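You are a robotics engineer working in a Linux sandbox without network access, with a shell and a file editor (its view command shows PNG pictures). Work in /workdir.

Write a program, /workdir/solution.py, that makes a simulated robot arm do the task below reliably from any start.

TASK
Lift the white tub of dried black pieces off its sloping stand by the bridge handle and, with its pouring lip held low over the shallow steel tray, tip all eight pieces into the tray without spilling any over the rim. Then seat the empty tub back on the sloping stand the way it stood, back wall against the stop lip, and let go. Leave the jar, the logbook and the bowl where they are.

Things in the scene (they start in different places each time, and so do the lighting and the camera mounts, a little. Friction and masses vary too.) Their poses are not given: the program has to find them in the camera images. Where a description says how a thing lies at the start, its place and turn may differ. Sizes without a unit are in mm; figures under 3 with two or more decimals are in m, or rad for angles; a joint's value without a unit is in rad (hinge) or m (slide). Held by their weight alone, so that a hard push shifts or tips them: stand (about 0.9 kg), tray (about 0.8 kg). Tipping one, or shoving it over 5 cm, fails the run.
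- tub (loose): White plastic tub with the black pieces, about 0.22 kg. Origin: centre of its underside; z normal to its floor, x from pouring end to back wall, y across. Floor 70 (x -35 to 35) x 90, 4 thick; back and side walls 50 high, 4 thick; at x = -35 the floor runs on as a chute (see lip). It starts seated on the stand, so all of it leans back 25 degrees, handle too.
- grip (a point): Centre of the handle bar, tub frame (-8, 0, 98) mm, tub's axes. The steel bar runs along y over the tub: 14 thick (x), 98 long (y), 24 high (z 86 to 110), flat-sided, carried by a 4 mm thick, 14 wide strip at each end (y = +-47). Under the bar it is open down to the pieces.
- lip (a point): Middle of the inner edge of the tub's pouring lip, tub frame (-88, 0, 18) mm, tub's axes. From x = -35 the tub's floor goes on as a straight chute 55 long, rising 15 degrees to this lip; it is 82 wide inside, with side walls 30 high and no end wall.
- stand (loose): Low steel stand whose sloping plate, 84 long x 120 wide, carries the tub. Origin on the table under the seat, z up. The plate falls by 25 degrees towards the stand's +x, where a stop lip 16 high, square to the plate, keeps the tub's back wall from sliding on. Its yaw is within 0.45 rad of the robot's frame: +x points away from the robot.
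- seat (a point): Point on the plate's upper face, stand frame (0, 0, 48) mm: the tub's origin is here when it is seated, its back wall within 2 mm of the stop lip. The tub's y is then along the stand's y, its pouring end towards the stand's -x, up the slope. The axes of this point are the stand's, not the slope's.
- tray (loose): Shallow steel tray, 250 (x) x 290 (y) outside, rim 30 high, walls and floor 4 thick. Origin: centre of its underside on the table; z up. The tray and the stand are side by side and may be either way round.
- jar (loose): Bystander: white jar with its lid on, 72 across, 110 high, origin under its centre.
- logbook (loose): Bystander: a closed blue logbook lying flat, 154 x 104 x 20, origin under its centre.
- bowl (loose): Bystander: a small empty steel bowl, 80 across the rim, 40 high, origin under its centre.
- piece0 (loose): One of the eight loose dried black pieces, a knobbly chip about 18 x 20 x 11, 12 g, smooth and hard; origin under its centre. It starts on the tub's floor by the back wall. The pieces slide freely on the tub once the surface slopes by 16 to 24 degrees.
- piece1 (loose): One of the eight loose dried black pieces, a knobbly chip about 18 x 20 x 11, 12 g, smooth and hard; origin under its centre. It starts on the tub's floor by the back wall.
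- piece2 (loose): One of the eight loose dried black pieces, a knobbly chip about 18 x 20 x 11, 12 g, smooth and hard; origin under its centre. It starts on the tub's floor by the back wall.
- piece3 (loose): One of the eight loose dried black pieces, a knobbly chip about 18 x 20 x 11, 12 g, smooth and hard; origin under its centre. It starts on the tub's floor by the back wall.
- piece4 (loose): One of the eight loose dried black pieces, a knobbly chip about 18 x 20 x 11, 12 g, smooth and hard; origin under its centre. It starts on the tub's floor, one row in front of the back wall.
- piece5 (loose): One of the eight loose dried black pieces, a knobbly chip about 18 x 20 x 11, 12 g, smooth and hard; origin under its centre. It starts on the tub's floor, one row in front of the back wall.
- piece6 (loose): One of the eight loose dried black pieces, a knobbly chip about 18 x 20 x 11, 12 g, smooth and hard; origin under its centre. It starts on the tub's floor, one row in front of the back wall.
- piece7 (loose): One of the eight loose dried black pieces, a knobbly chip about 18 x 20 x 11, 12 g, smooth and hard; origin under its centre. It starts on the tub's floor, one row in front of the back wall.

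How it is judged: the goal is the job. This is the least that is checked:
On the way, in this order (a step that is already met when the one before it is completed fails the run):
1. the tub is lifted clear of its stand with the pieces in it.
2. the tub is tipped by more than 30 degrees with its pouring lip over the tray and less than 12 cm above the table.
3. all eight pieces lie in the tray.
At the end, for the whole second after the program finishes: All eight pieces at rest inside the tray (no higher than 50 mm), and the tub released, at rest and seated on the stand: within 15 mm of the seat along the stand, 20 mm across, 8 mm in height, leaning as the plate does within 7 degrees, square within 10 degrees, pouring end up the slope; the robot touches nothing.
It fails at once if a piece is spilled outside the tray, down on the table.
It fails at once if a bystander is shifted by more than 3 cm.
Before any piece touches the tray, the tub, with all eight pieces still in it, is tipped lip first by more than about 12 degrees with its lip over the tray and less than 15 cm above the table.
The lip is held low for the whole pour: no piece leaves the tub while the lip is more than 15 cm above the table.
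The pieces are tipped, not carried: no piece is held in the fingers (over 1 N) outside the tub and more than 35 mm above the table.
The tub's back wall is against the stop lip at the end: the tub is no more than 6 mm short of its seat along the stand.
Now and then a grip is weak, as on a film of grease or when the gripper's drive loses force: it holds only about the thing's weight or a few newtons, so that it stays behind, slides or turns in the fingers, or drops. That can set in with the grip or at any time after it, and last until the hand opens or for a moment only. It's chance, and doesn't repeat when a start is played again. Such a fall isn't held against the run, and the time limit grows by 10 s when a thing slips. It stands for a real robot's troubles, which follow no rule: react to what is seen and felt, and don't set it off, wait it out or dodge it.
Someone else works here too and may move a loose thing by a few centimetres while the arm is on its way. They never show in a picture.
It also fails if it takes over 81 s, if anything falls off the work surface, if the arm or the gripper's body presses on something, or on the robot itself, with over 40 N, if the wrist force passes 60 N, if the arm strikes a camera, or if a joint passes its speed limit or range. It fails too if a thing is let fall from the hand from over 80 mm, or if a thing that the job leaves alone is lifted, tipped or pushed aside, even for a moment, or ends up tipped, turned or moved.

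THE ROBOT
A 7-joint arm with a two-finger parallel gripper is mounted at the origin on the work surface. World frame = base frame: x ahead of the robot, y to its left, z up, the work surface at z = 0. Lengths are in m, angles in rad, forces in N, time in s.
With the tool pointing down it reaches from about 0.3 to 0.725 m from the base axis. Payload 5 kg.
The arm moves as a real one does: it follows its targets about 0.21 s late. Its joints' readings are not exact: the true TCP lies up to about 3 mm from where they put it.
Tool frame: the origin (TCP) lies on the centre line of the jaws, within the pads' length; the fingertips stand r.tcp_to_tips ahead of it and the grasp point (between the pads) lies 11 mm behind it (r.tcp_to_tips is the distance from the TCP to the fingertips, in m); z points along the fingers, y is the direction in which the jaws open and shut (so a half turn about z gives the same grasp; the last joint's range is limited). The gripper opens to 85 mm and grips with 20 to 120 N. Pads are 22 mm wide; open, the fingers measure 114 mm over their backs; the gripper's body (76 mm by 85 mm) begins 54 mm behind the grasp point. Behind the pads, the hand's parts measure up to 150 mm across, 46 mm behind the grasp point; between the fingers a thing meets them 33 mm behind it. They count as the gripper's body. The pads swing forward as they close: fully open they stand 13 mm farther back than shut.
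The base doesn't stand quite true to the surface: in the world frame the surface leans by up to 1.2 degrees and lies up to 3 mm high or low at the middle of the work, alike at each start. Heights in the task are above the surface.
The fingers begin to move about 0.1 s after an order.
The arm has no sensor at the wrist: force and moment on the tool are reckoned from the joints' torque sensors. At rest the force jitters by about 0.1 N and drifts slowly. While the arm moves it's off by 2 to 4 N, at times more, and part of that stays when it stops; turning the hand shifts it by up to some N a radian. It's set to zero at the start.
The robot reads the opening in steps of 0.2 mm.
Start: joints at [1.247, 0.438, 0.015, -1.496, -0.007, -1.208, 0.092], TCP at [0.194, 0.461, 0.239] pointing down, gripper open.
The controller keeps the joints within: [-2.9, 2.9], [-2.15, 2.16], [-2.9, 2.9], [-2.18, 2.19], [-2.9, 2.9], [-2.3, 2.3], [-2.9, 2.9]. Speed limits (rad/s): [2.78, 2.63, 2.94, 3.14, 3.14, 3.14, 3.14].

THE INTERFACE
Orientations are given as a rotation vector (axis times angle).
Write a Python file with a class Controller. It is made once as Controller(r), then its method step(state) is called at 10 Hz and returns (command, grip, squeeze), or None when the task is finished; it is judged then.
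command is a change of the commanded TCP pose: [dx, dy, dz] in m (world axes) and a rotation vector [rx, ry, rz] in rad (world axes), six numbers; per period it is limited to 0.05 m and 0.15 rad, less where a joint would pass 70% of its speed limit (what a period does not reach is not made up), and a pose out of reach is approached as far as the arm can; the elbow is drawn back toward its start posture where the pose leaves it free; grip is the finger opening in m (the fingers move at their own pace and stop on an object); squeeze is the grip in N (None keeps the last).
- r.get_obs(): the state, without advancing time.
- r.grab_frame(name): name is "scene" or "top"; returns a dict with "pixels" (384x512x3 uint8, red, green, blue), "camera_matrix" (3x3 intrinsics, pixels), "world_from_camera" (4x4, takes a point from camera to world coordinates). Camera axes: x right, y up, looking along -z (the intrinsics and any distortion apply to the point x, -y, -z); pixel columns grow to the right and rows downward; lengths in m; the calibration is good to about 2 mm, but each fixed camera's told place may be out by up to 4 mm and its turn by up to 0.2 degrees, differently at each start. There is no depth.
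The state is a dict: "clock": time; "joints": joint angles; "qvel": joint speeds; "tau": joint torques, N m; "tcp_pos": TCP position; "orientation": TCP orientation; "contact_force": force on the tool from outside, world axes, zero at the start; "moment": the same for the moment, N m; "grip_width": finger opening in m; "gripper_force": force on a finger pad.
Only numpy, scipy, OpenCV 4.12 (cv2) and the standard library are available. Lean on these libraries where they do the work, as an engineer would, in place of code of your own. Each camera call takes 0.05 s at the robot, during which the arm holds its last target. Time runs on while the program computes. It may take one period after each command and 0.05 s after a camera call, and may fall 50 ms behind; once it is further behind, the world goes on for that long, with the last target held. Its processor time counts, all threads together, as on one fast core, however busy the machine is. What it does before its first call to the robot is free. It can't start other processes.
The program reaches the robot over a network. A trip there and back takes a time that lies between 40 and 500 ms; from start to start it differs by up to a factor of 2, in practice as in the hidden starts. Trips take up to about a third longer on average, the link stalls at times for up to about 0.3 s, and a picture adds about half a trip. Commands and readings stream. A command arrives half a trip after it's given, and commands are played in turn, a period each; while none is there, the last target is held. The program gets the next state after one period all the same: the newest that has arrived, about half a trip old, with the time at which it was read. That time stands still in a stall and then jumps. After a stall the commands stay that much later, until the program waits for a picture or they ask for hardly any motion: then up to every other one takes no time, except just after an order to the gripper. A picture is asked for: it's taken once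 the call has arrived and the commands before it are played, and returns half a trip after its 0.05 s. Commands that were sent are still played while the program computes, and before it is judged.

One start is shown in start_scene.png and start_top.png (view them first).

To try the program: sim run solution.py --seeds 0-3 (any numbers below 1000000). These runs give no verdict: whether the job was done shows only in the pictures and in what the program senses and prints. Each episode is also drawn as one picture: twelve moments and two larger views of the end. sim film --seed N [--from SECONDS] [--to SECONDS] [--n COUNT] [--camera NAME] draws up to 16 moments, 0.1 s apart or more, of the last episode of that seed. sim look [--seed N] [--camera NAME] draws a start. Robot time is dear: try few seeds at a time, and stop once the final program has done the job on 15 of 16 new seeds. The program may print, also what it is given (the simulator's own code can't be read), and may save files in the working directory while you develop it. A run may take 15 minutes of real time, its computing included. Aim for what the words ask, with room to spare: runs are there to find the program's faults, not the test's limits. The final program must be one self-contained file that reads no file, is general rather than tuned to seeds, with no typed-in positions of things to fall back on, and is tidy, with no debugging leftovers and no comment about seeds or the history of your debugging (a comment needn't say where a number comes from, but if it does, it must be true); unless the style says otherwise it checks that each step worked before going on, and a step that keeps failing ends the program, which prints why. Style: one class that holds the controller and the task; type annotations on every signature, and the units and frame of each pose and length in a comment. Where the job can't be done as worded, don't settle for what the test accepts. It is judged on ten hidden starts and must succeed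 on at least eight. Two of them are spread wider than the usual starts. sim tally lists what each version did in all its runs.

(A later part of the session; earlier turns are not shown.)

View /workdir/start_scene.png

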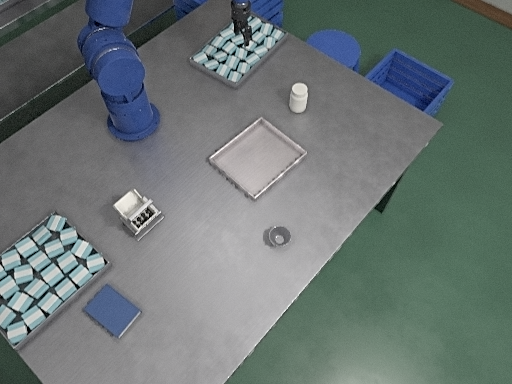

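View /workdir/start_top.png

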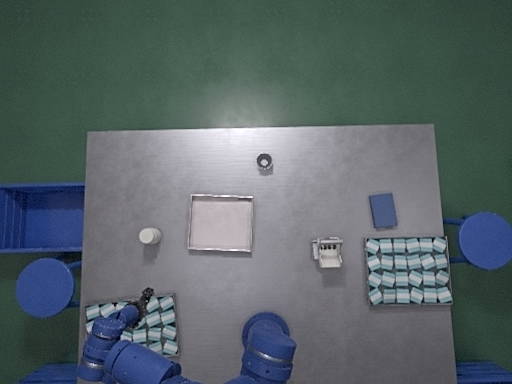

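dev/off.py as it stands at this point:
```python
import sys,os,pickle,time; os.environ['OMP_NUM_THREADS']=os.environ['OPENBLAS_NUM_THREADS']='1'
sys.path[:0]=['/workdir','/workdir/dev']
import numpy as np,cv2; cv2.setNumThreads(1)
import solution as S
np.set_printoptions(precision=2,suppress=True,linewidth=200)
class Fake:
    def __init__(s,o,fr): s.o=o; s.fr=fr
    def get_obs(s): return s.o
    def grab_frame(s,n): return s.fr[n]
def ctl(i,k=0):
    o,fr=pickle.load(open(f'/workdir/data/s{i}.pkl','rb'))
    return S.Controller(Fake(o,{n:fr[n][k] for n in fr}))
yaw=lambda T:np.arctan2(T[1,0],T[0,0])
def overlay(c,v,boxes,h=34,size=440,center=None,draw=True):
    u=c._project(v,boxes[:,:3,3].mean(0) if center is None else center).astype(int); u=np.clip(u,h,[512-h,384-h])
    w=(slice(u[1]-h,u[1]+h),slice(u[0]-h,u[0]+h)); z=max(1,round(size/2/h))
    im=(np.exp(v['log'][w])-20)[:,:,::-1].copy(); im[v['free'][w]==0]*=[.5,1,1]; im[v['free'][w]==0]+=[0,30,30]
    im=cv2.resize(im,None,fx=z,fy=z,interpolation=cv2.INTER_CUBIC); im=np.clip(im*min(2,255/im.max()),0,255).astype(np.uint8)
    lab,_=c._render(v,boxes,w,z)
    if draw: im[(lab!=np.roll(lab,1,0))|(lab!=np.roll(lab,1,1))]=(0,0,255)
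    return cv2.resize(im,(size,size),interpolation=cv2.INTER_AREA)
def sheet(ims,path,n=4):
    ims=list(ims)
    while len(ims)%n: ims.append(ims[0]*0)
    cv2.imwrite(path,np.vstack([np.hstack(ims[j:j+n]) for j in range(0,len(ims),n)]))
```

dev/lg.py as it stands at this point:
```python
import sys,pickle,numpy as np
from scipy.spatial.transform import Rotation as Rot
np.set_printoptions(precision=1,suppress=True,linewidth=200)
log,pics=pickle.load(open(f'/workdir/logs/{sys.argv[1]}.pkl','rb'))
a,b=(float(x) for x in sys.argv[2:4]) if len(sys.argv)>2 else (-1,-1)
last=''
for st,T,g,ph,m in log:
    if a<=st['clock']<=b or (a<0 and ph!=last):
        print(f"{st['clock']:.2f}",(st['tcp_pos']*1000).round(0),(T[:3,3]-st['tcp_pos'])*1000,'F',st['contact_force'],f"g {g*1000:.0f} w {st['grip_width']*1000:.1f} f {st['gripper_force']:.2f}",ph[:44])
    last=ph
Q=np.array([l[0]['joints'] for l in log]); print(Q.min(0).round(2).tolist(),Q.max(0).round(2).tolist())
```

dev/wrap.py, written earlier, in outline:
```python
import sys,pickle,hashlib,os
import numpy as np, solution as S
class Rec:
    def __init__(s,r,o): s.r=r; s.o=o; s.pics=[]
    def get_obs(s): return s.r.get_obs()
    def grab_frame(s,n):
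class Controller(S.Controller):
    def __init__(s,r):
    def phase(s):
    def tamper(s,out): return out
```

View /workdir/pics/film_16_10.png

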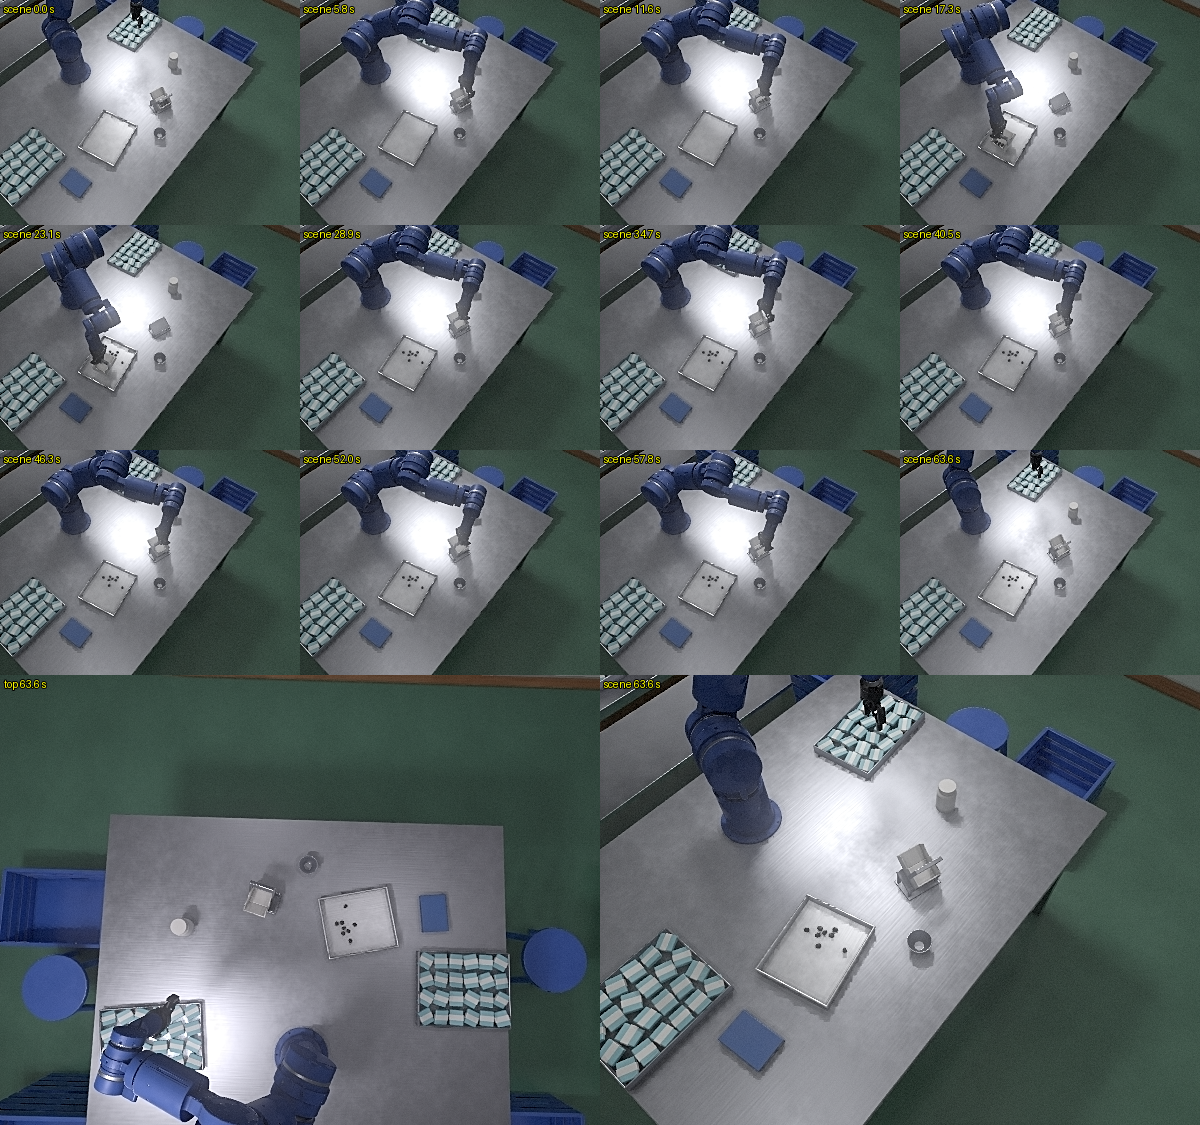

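```bash
cd /workdir/dev; cat >> off.py <<'E'
def looks(name):
    log,pics=pickle.load(open(f'/workdir/logs/{name}.pkl','rb')); out=[]
    for a,b in zip(pics[::2],pics[1::2]):
        c=S.Controller(Fake(a['state'],{'scene':a['frame'],'top':b['frame']}))
        for k in ('tub','stand','tray','grasp','felt','camera_shift','jaw_side','poured'): setattr(c,k,a[k])
        out.append((a['phase'],c))
    return out
E
cat > t5.py <<'E'
from off import *
ims=[]
for n in sys.argv[1:]:
    L=looks(n); s0=L[1][1].stand
    for ph,c in L:
        if ph.endswith('_pour') or ph.endswith('_seat'):
            V=c._past_tub(c._look()); r=[]
            for v in V:
                p,q=c._find([v],c.stand_model,s0,.03,.1); r.append((c._difference(s0,p)[[0,1,5]]*[1000,1000,57],round(float(q),2)))
                ims+=[overlay(c,v,s0@c.stand_model,h=24,size=288,draw=False),overlay(c,v,s0@c.stand_model,h=24,size=288),overlay(c,v,p@c.stand_model,h=24,size=288,center=(s0@c.stand_model)[:,:3,3].mean(0))]
            print(n,ph,round(c.state['clock'],1),r)
sheet(ims,'/tmp/z.png',6)
E
python3 t5.py a661_0 a661_1 d5ce_1
```

View /tmp/z.png

```text
a661_0 _pour 15.2 [(array([ 1.62, -1.4 ,  0.29]), 0.51), (array([-4.66, -3.12, -0.39]), 0.23)]
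a661_0 _seat 25.5 [(array([ 0.54, -1.  ,  0.68]), 0.35), (array([ -6.39, -10.62,  -3.44]), 0.18)]
a661_1 _pour 15.5 [(array([-12.72,   1.53,   0.37]), 0.49), (array([-18.62,  -0.35,  -0.49]), 0.26)]
a661_1 _seat 25.3 [(array([-12.6 ,   1.28,   0.27]), 0.4), (array([-28.7 , -11.27,   7.86]), 0.27)]
a661_1 _seat 48.0 [(array([-18.64,   5.38,   1.84]), 0.42), (array([ -9.81, -10.81,  -4.51]), 0.07)]
d5ce_1 _pour 28.4 [(array([-2.11, -2.97, -0.37]), 0.47), (array([-1.91, -6.39,  1.59]), 0.48)]
d5ce_1 _seat 38.7 [(array([-2.09, -2.97, -0.17]), 0.37), (array([26.13,  5.07, 16.88]), 0.07)]
```

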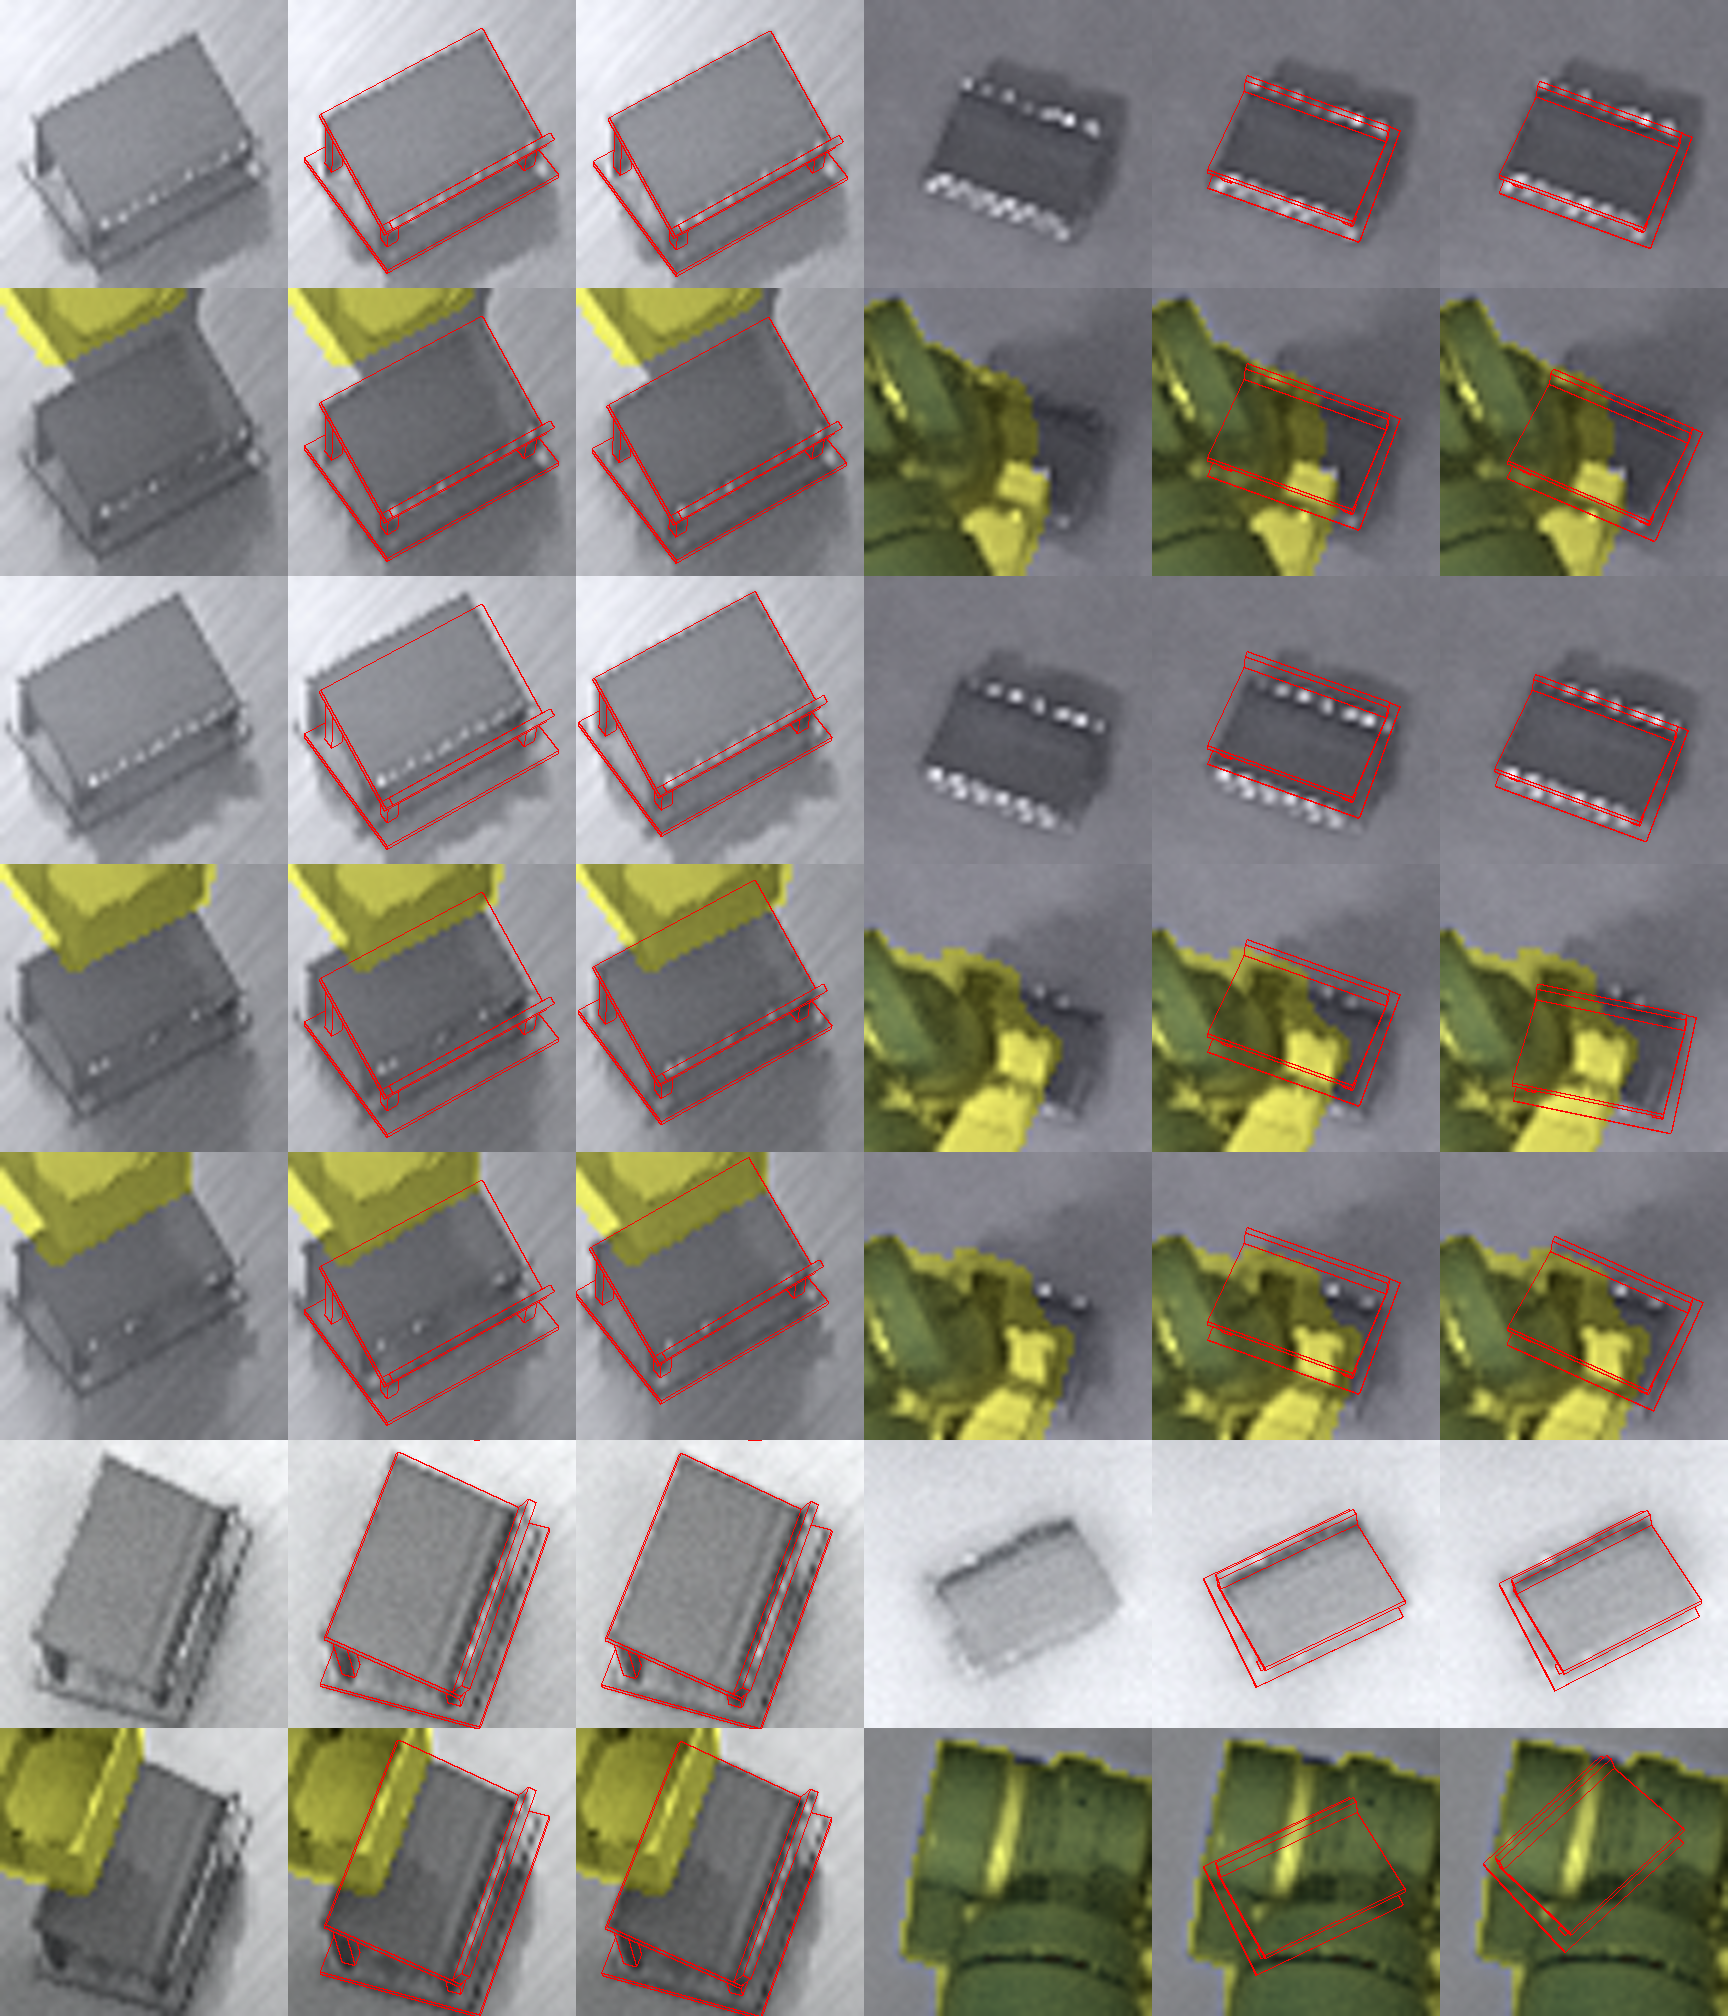

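```bash
cd /workdir/dev; cat > t6.py <<'E'
from off import *
ims=[]
L=looks(sys.argv[1]); s0=L[1][1].stand
for ph,c in L[1:]:
    v=c._look()[0]; v['free'][:]=1
    ims+=[overlay(c,v,s0@c.stand_model,h=30,size=420,draw=False),overlay(c,v,s0@c.stand_model,h=30,size=420)]
    print(ph,round(c.state['clock'],1))
sheet(ims[:12],'/tmp/z.png',4)
E
python3 t6.py a661_1; cd ..; python3 dev/lg.py a661_1 12.4 14.4 | cut -c1-110
```

View /tmp/z.png

```text
_pick_up/_straddle/_tub_was_moved 4.7
_pick_up/_straddle/_tub_was_moved 6.8
_pick_up 11.8
_pour 15.5
_seat 25.3
_pick_up/_straddle/_tub_was_moved 37.5
_pick_up/_straddle/_tub_was_moved 38.9
_pick_up/_straddle/_tub_was_moved 41.0
_pick_up 46.0
_seat 48.0
_survey 61.8
12.40 [652. 172. 163.] [-0.  -0.8  9.7] F [-0.4 -0.8 -3. ] g 0 w 12.5 f 77.86 _pick_up:165/_move:466/_follow:4
12.50 [652. 172. 163.] [ 0.  -0.7 18.6] F [-0.4 -0.6 -2.9] g 0 w 12.5 f 77.85 _pick_up:165/_move:466/_follow:4
12.60 [652. 172. 163.] [ 0.3 -0.6 25.2] F [-0.2  0.2 -3.6] g 0 w 12.5 f 77.85 _pick_up:165/_move:466/_follow:4
12.70 [652. 172. 167.] [ 0.5 -0.4 24.7] F [ 0.2 -0.6 -3. ] g 0 w 12.5 f 77.85 _pick_up:165/_move:466/_follow:4
12.80 [652. 172. 173.] [-0.3 -2.4 17.9] F [ 0.  -0.3 -3.9] g 0 w 12.5 f 77.85 _pour:203/_move:466/_follow:458
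12.90 [652. 172. 181.] [-2.1 -8.5  9.4] F [-0.8  0.7 -3.3] g 0 w 12.5 f 77.86 _pour:203/_move:466/_follow:458
13.00 [653. 172. 188.] [ -4.5 -18.2   2.2] F [-1.3 -0.6 -2.9] g 0 w 12.5 f 77.86 _pour:203/_move:466/_follow:4
13.10 [653. 172. 190.] [ -6.8 -31.4  -1.7] F [-1.3  0.7 -3.6] g 0 w 12.5 f 77.87 _pour:203/_move:466/_follow:4
13.20 [653. 172. 192.] [-10.4 -47.2  -5.4] F [-0.7 -0.1 -1.6] g 0 w 12.5 f 77.86 _pour:203/_move:466/_follow:4
13.30 [650. 168. 192.] [-11.4 -63.1  -7. ] F [-1.2  1.2 -4.4] g 0 w 12.5 f 77.81 _pour:203/_move:466/_follow:4
13.40 [647. 159. 190.] [-13.9 -76.   -7.4] F [-1.6  1.4 -4. ] g 0 w 12.5 f 77.81 _pour:203/_move:466/_follow:4
13.50 [645. 144. 189.] [-16.9 -86.4  -9.1] F [-1.3  1.4 -3.6] g 0 w 12.5 f 77.82 _pour:203/_move:466/_follow:4
13.60 [642. 129. 188.] [-19.6 -97.6 -10.7] F [-0.4  1.2 -2.8] g 0 w 12.5 f 77.85 _pour:203/_move:466/_follow:4
13.70 [639. 111. 187.] [ -21.7 -107.5  -11.8] F [-0.6  1.3 -4.1] g 0 w 12.5 f 77.85 _pour:203/_move:466/_follo
13.80 [634.  89. 185.] [ -23.5 -115.2  -12.7] F [-0.3  0.5 -3.6] g 0 w 12.5 f 77.87 _pour:203/_move:466/_follo
13.89 [630.  68. 183.] [ -25.3 -122.9  -13.7] F [ 0.2  2.1 -4.1] g 0 w 12.5 f 77.88 _pour:203/_move:466/_follo
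14.00 [624.  40. 180.] [ -25.9 -124.5  -14. ] F [ 0.2  2.1 -3. ] g 0 w 12.5 f 77.87 _pour:203/_move:466/_follo
14.10 [619.  12. 178.] [ -26.3 -126.1  -14.3] F [ 0.5  0.7 -3.9] g 0 w 12.5 f 77.88 _pour:203/_move:466/_follo
14.20 [613. -16. 175.] [ -26.4 -125.5  -14.3] F [ 0.3  1.3 -3.3] g 0 w 12.5 f 77.89 _pour:203/_move:466/_follo
14.30 [607. -45. 172.] [ -25.9 -122.9  -14.1] F [ 0.2  1.3 -3.4] g 0 w 12.5 f 77.88 _pour:203/_move:466/_follo
14.40 [601. -75. 169.] [ -25.  -118.2  -13.7] F [-1.   0.4 -3.5] g 0 w 12.5 f 77.90 _pour:203/_move:466/_follo
[-0.47, 0.4, -0.67, -1.7, -0.61, -1.69, -0.92] [1.25, 1.12, 0.46, -0.5, 0.02, -0.61, 0.57]
```

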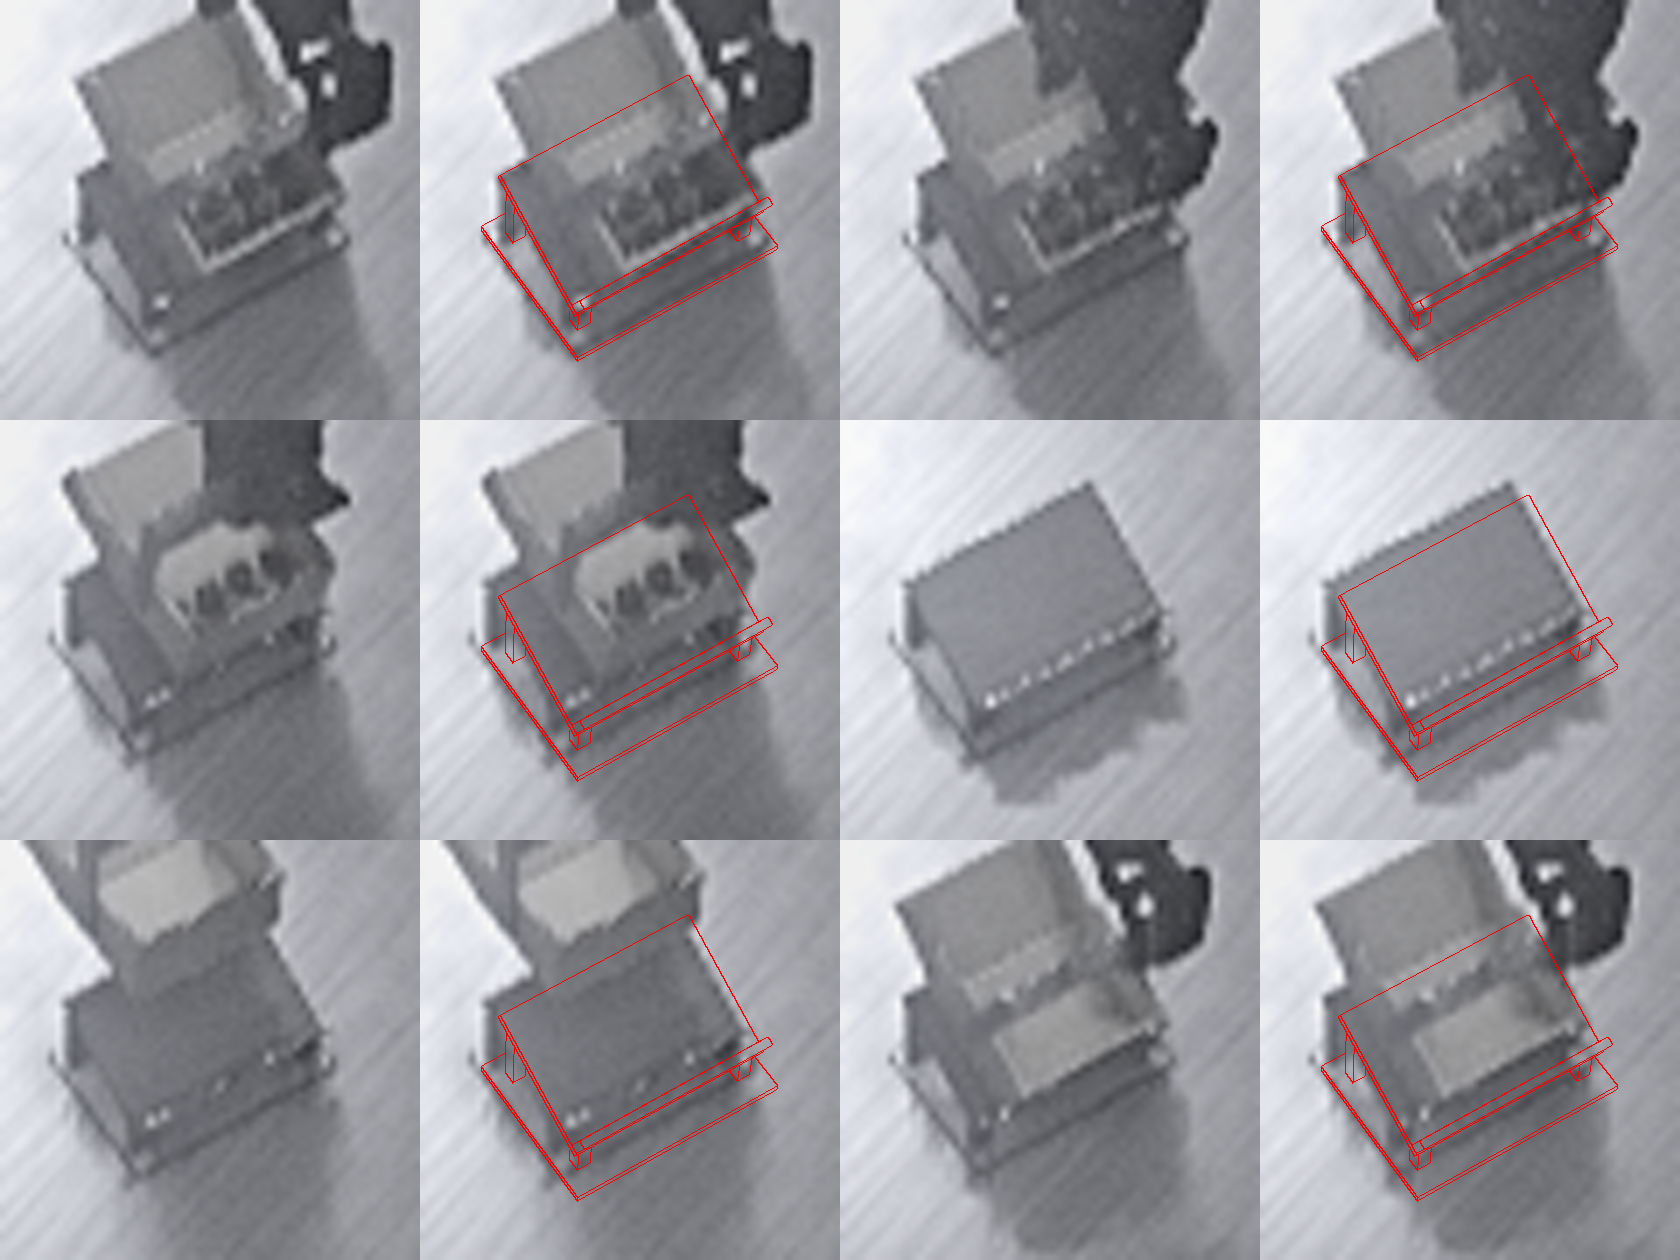

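```bash
cd /workdir; cat > dev/x1.py <<'E'
import sys; sys.path.insert(0,'/workdir/dev')
import wrap, numpy as np, solution as S
class Controller(wrap.Controller):
    def _job(s):
        s._first_survey()
        yield from s._straddle()
        s.felt=yield from s._feel_for_bar()
        tub=s._pose(s.felt)@s.tub; rock=s._rock_angle(tub); print('rock',np.degrees(rock))
        w0=s.opening
        for j in (1,2,3,4):
            a=(j-1)/4
            yield from s._follow(lambda k:s._hand_at(s._rocked(tub,(a+k/4)*rock),(1-a-k/4)*rock),.6,w0+(S.LOOSE-w0)*j/4)
            yield from s._wait(.6); s._look()
        for w in (.016,.015,.014):
            s.opening=w; yield from s._wait(.5); s._look()
        s.opening=0; yield from s._wait(.6); s._look()
        s.grasp=s._astride(np.eye(4),0,0)
        yield from s._move(s._pose((0,0,.03))@s.target,.06); yield from s._settle(); s._look()
        S.SHORT_OF_SEAT=.016; S.TOUCH_DOUBT=.014
        yield from s._put_on_stand(); yield from s._wait(.5); s._look()
        yield from s._follow(lambda k:s.target,1.2,.085); yield from s._wait(1); s._look()
E
sim run dev/x1.py --seeds 10; python3 dev/lg.py a661_2 8.5 19 | cut -c1-100
```

```text
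seed 10: ran (31.2 s, 1.61 s of it while the program computed)
  peaks (forces smoothed over 0.04 s; joint_speed as a share of its limit): {'wrist_N': 13.29, 'joint_speed': 0.29}
  printed:
    DBG track tub [-0.  -1.   0.   0.   0.  -0.6] 0.39
    DBG track tub [ 1.4 -1.   0.   0.   0.  -2.2] 0.4
    rock 18.4989798167625
    DBG touch True 6.800000000000139 8.49677609848501
    log a661_2 felt [-3.6  1.2  0.3]
seed 10 drawn, picture: /workdir/pics/film_18_10.png
1 run
8.51 [673. 164. 129.] [ 0.4 -0.2  1.4] F [-0.9  0.1  1.2] g 28 w 37.0 f 0.00 _feel_for_bar:194
8.61 [673. 164. 128.] [ 0.1 -0.1  1.8] F [-0.3 -0.2  2.7] g 28 w 34.0 f 0.44 _follow:458
8.71 [673. 164. 129.] [-0.2 -0.   2.2] F [-1.1 -0.   1.7] g 27 w 31.0 f 0.00 _follow:458
8.81 [673. 164. 130.] [-0.4 -0.1  2.4] F [-1.8 -1.5 -0.7] g 27 w 28.0 f 0.49 _follow:458
8.91 [673. 165. 130.] [-0.7 -0.4  3.2] F [-1.  -1.5 -0.1] g 26 w 27.9 f 0.53 _follow:458
9.01 [674. 165. 130.] [-1.1 -0.5  4. ] F [-0.1 -2.3  0.2] g 25 w 27.4 f 0.72 _follow:458
9.11 [673. 165. 133.] [-0.5 -0.7  1.8] F [-0.3 -2.2 -1.8] g 25 w 26.6 f 0.44 _follow:458
9.21 [675. 165. 138.] [-2.2 -1.  -3. ] F [-0.1 -1.2 -1.9] g 25 w 25.9 f 0.48 
9.31 [675. 165. 138.] [-2.5 -1.  -3.8] F [ 2.2 -1.2  0.1] g 25 w 25.4 f 1.53 
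9.41 [674. 165. 136.] [-1.6 -0.7 -1.7] F [ 1.9 -1.   1.3] g 25 w 25.2 f 0.96 
9.51 [673. 165. 135.] [-0.6 -0.5 -0.1] F [ 2.  -0.7  0. ] g 25 w 25.2 f 1.07 
9.61 [673. 165. 135.] [-0.2 -0.4  0. ] F [ 0.8  0.2 -1.5] g 25 w 25.2 f 0.89 
9.71 [673. 165. 135.] [ 0.  -0.3 -0.2] F [ 0.1  0.3 -0.8] g 25 w 25.2 f 0.75 
9.81 [673. 165. 135.] [-0.4 -0.2  0.1] F [-0.   0.2 -0.8] g 25 w 25.2 f 0.71 _follow:458
10.38 [673. 165. 135.] [-1.8  0.2  1. ] F [-1.1  0.5 -1.2] g 25 w 25.2 f 0.45 _follow:458
10.47 [673. 165. 135.] [-3.4  0.8  2.2] F [-1.2  0.6 -1.2] g 24 w 25.2 f 0.44 _follow:458
10.57 [673. 165. 135.] [-5.2  1.3  3.3] F [-0.8 -0.2 -0.9] g 23 w 25.1 f 0.64 _follow:458
10.68 [672. 165. 135.] [-5.8  1.5  4. ] F [-0.  -0.2  0.2] g 23 w 24.6 f 0.96 _follow:458
10.78 [671. 165. 135.] [-5.   1.7  4.3] F [ 1.7 -0.2  2.1] g 22 w 23.9 f 0.89 _follow:458
10.88 [670. 165. 135.] [-3.7  1.9  4.2] F [ 0.3 -1.1  1.3] g 22 w 23.3 f 0.75 
10.97 [669. 165. 136.] [-2.8  1.9  3.6] F [-0.4 -0.7  1. ] g 22 w 22.8 f 0.46 
11.07 [668. 165. 138.] [-2.6  1.3  1.3] F [-1.2 -0.2 -1.7] g 22 w 22.4 f 0.50 
11.18 [667. 166. 139.] [-1.5  0.6 -0.2] F [ 0.4  0.1 -1.5] g 22 w 22.4 f 0.46 
11.28 [667. 166. 140.] [-0.9  0.3 -0.9] F [-0.5 -0.5 -1.3] g 22 w 22.4 f 0.48 
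11.37 [667. 166. 140.] [-0.7  0.4 -0.9] F [ 0.8 -0.9 -0.4] g 22 w 22.4 f 1.00 
11.47 [666. 167. 140.] [-0.8 -0.2 -0.4] F [ 1.  -1.9  0.9] g 22 w 22.4 f 0.89 _follow:458
12.03 [666. 167. 140.] [-1.7  0.3  0.4] F [ 0.8 -0.2 -0.6] g 22 w 22.4 f 0.46 _follow:458
12.13 [666. 167. 140.] [-3.5  0.8  1. ] F [ 0.9 -0.1 -0.2] g 21 w 22.4 f 0.46 _follow:458
12.23 [666. 167. 140.] [-5.   1.4  2. ] F [ 3.2 -1.3  2.1] g 20 w 22.3 f 1.34 _follow:458
12.33 [665. 167. 140.] [-5.2  1.9  2.7] F [ 2.2 -1.3  0.3] g 20 w 21.8 f 1.00 _follow:458
12.43 [663. 167. 141.] [-3.6  1.6  2.5] F [ 2.2 -1.9  1.2] g 20 w 21.1 f 1.07 _follow:458
12.53 [661. 169. 141.] [-2.  -0.1  1.7] F [-0.7 -0.3 -1.2] g 20 w 20.5 f 0.58 
12.63 [660. 170. 142.] [-1.2 -1.2  0.7] F [ 0.3 -0.8 -0.8] g 20 w 20.0 f 0.53 
12.73 [660. 169. 143.] [-0.7 -0.2 -0.3] F [ 0.3  0.4 -0.3] g 20 w 19.8 f 0.50 
12.83 [660. 168. 144.] [-0.7  1.2 -0.8] F [ 0.3 -0.2  0.1] g 20 w 19.8 f 0.50 
12.93 [660. 167. 144.] [-0.7  1.4 -0.7] F [ 1.2 -0.5  1. ] g 20 w 19.8 f 0.77 
13.03 [660. 168. 144.] [-0.7  1.  -0.5] F [ 0.7 -2.   1.2] g 20 w 19.8 f 1.04 
13.13 [659. 168. 143.] [-0.7  0.5 -0.1] F [ 0.8 -0.7  1.5] g 20 w 19.8 f 0.94 _follow:458
13.70 [659. 169. 143.] [-2.  -0.   0.8] F [-0.4 -0.9 -0.1] g 19 w 19.8 f 0.75 _follow:458
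13.80 [659. 169. 143.] [-3.8  0.6  1.4] F [-0.2 -1.  -0.3] g 18 w 19.8 f 0.51 _follow:458
13.89 [659. 169. 144.] [-5.6  1.6  1.6] F [ 1.  -0.  -0.3] g 18 w 19.6 f 0.55 _follow:458
14.00 [659. 169. 144.] [-6.5  2.   1.9] F [ 1.5 -0.7  0.9] g 17 w 19.1 f 2.23 _follow:458
14.10 [658. 169. 145.] [-5.8  1.9  1.7] F [ 2.4 -0.8  1.6] g 17 w 18.5 f 6.62 _follow:458
14.20 [656. 170. 145.] [-4.1  1.1  1. ] F [ 1.8 -0.5  1.3] g 17 w 18.0 f 11.10 
14.30 [655. 171. 146.] [-2.5  0.5  0.1] F [0.2 0.1 1.7] g 17 w 17.5 f 13.70 
14.40 [653. 171. 147.] [-1.4  0.1 -0.7] F [ 0.6 -0.9  1.9] g 17 w 17.3 f 13.36 
14.50 [653. 171. 147.] [-0.8 -0.1 -0.9] F [ 0.7 -1.7  2. ] g 17 w 17.3 f 12.45 
14.60 [652. 171. 147.] [-0.5 -0.2 -0.7] F [ 1.1 -1.4  2. ] g 17 w 17.3 f 13.42 
14.69 [652. 171. 147.] [-0.4 -0.3 -0.5] F [ 1.  -0.5  2.7] g 17 w 17.3 f 14.17 
14.80 [652. 171. 147.] [-0.3 -0.3 -0.5] F [1.1 0.  2.7] g 16 w 17.3 f 14.58 
15.35 [652. 171. 147.] [-0.2 -0.2 -0.4] F [1.4 0.7 2.5] g 16 w 17.3 f 14.95 
15.45 [652. 171. 147.] [-0.2 -0.2 -0.4] F [1.4 0.7 2.5] g 16 w 17.3 f 14.96 
15.55 [652. 171. 147.] [-0.2 -0.2 -0.4] F [1.5 0.4 5.7] g 16 w 16.7 f 27.84 
15.65 [652. 171. 147.] [-0.2 -0.2 -0.4] F [1.6 0.6 5.4] g 16 w 16.7 f 27.84 
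15.75 [652. 171. 147.] [-0.2 -0.2 -0.4] F [1.5 0.6 5.5] g 15 w 16.7 f 27.84 
16.30 [652. 171. 147.] [-0.2 -0.1 -0.4] F [1.2 0.7 5. ] g 15 w 16.7 f 27.78 
16.40 [652. 171. 147.] [-0.2 -0.1 -0.4] F [1.3 0.7 5.1] g 15 w 16.7 f 27.78 
16.50 [652. 171. 147.] [-0.2 -0.1 -0.5] F [1.9 0.8 9.2] g 15 w 16.0 f 42.91 
16.60 [652. 171. 147.] [-0.2 -0.1 -0.5] F [1.8 0.8 9.1] g 15 w 16.0 f 42.91 
16.70 [652. 171. 147.] [-0.3 -0.1 -0.5] F [1.8 0.8 9.1] g 14 w 16.0 f 42.91 
17.27 [652. 171. 147.] [-0.2 -0.1 -0.5] F [1.7 0.8 9.3] g 14 w 16.0 f 42.91 
17.37 [652. 171. 147.] [-0.2 -0.1 -0.4] F [1.7 0.8 9.3] g 14 w 16.0 f 42.91 
17.47 [652. 171. 147.] [-0.2 -0.2 -0.7] F [-2.  -0.3  5.8] g 14 w 15.2 f 57.02 
17.57 [652. 172. 147.] [-0.1 -0.5 -0.8] F [-2.9 -2.1  5.9] g 14 w 15.2 f 56.29 
17.67 [652. 172. 147.] [-0.1 -0.6 -0.9] F [-2.3 -2.7  6.7] g 0 w 15.2 f 56.33 
18.22 [652. 172. 147.] [-0.2 -0.6 -0.9] F [-2.3 -2.8  6.6] g 0 w 15.2 f 56.33 
18.32 [652. 172. 147.] [-0.1 -0.6 -0.9] F [-2.4 -2.8  6.5] g 0 w 15.2 f 56.33 
18.42 [652. 172. 147.] [-0.1 -0.6 -0.9] F [-2.  -3.2 12.2] g 0 w 14.5 f 75.70 
18.52 [652. 172. 147.] [-0.1 -0.6 -0.9] F [-2.  -3.2 11.9] g 0 w 14.5 f 75.69 
18.62 [652. 172. 147.] [-0.1 -0.6 -0.9] F [-2.1 -3.3 11.8] g 0 w 14.5 f 75.69 
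18.72 [652. 172. 147.] [-0.2 -0.6  0.2] F [-2.1 -3.3 11.9] g 0 w 14.5 f 75.69 _move:466/_follow:458
[0.16, 0.44, -0.02, -1.51, -0.24, -1.62, -0.89] [1.25, 1.04, 0.37, -0.62, 0.02, -1.18, 0.09]
```

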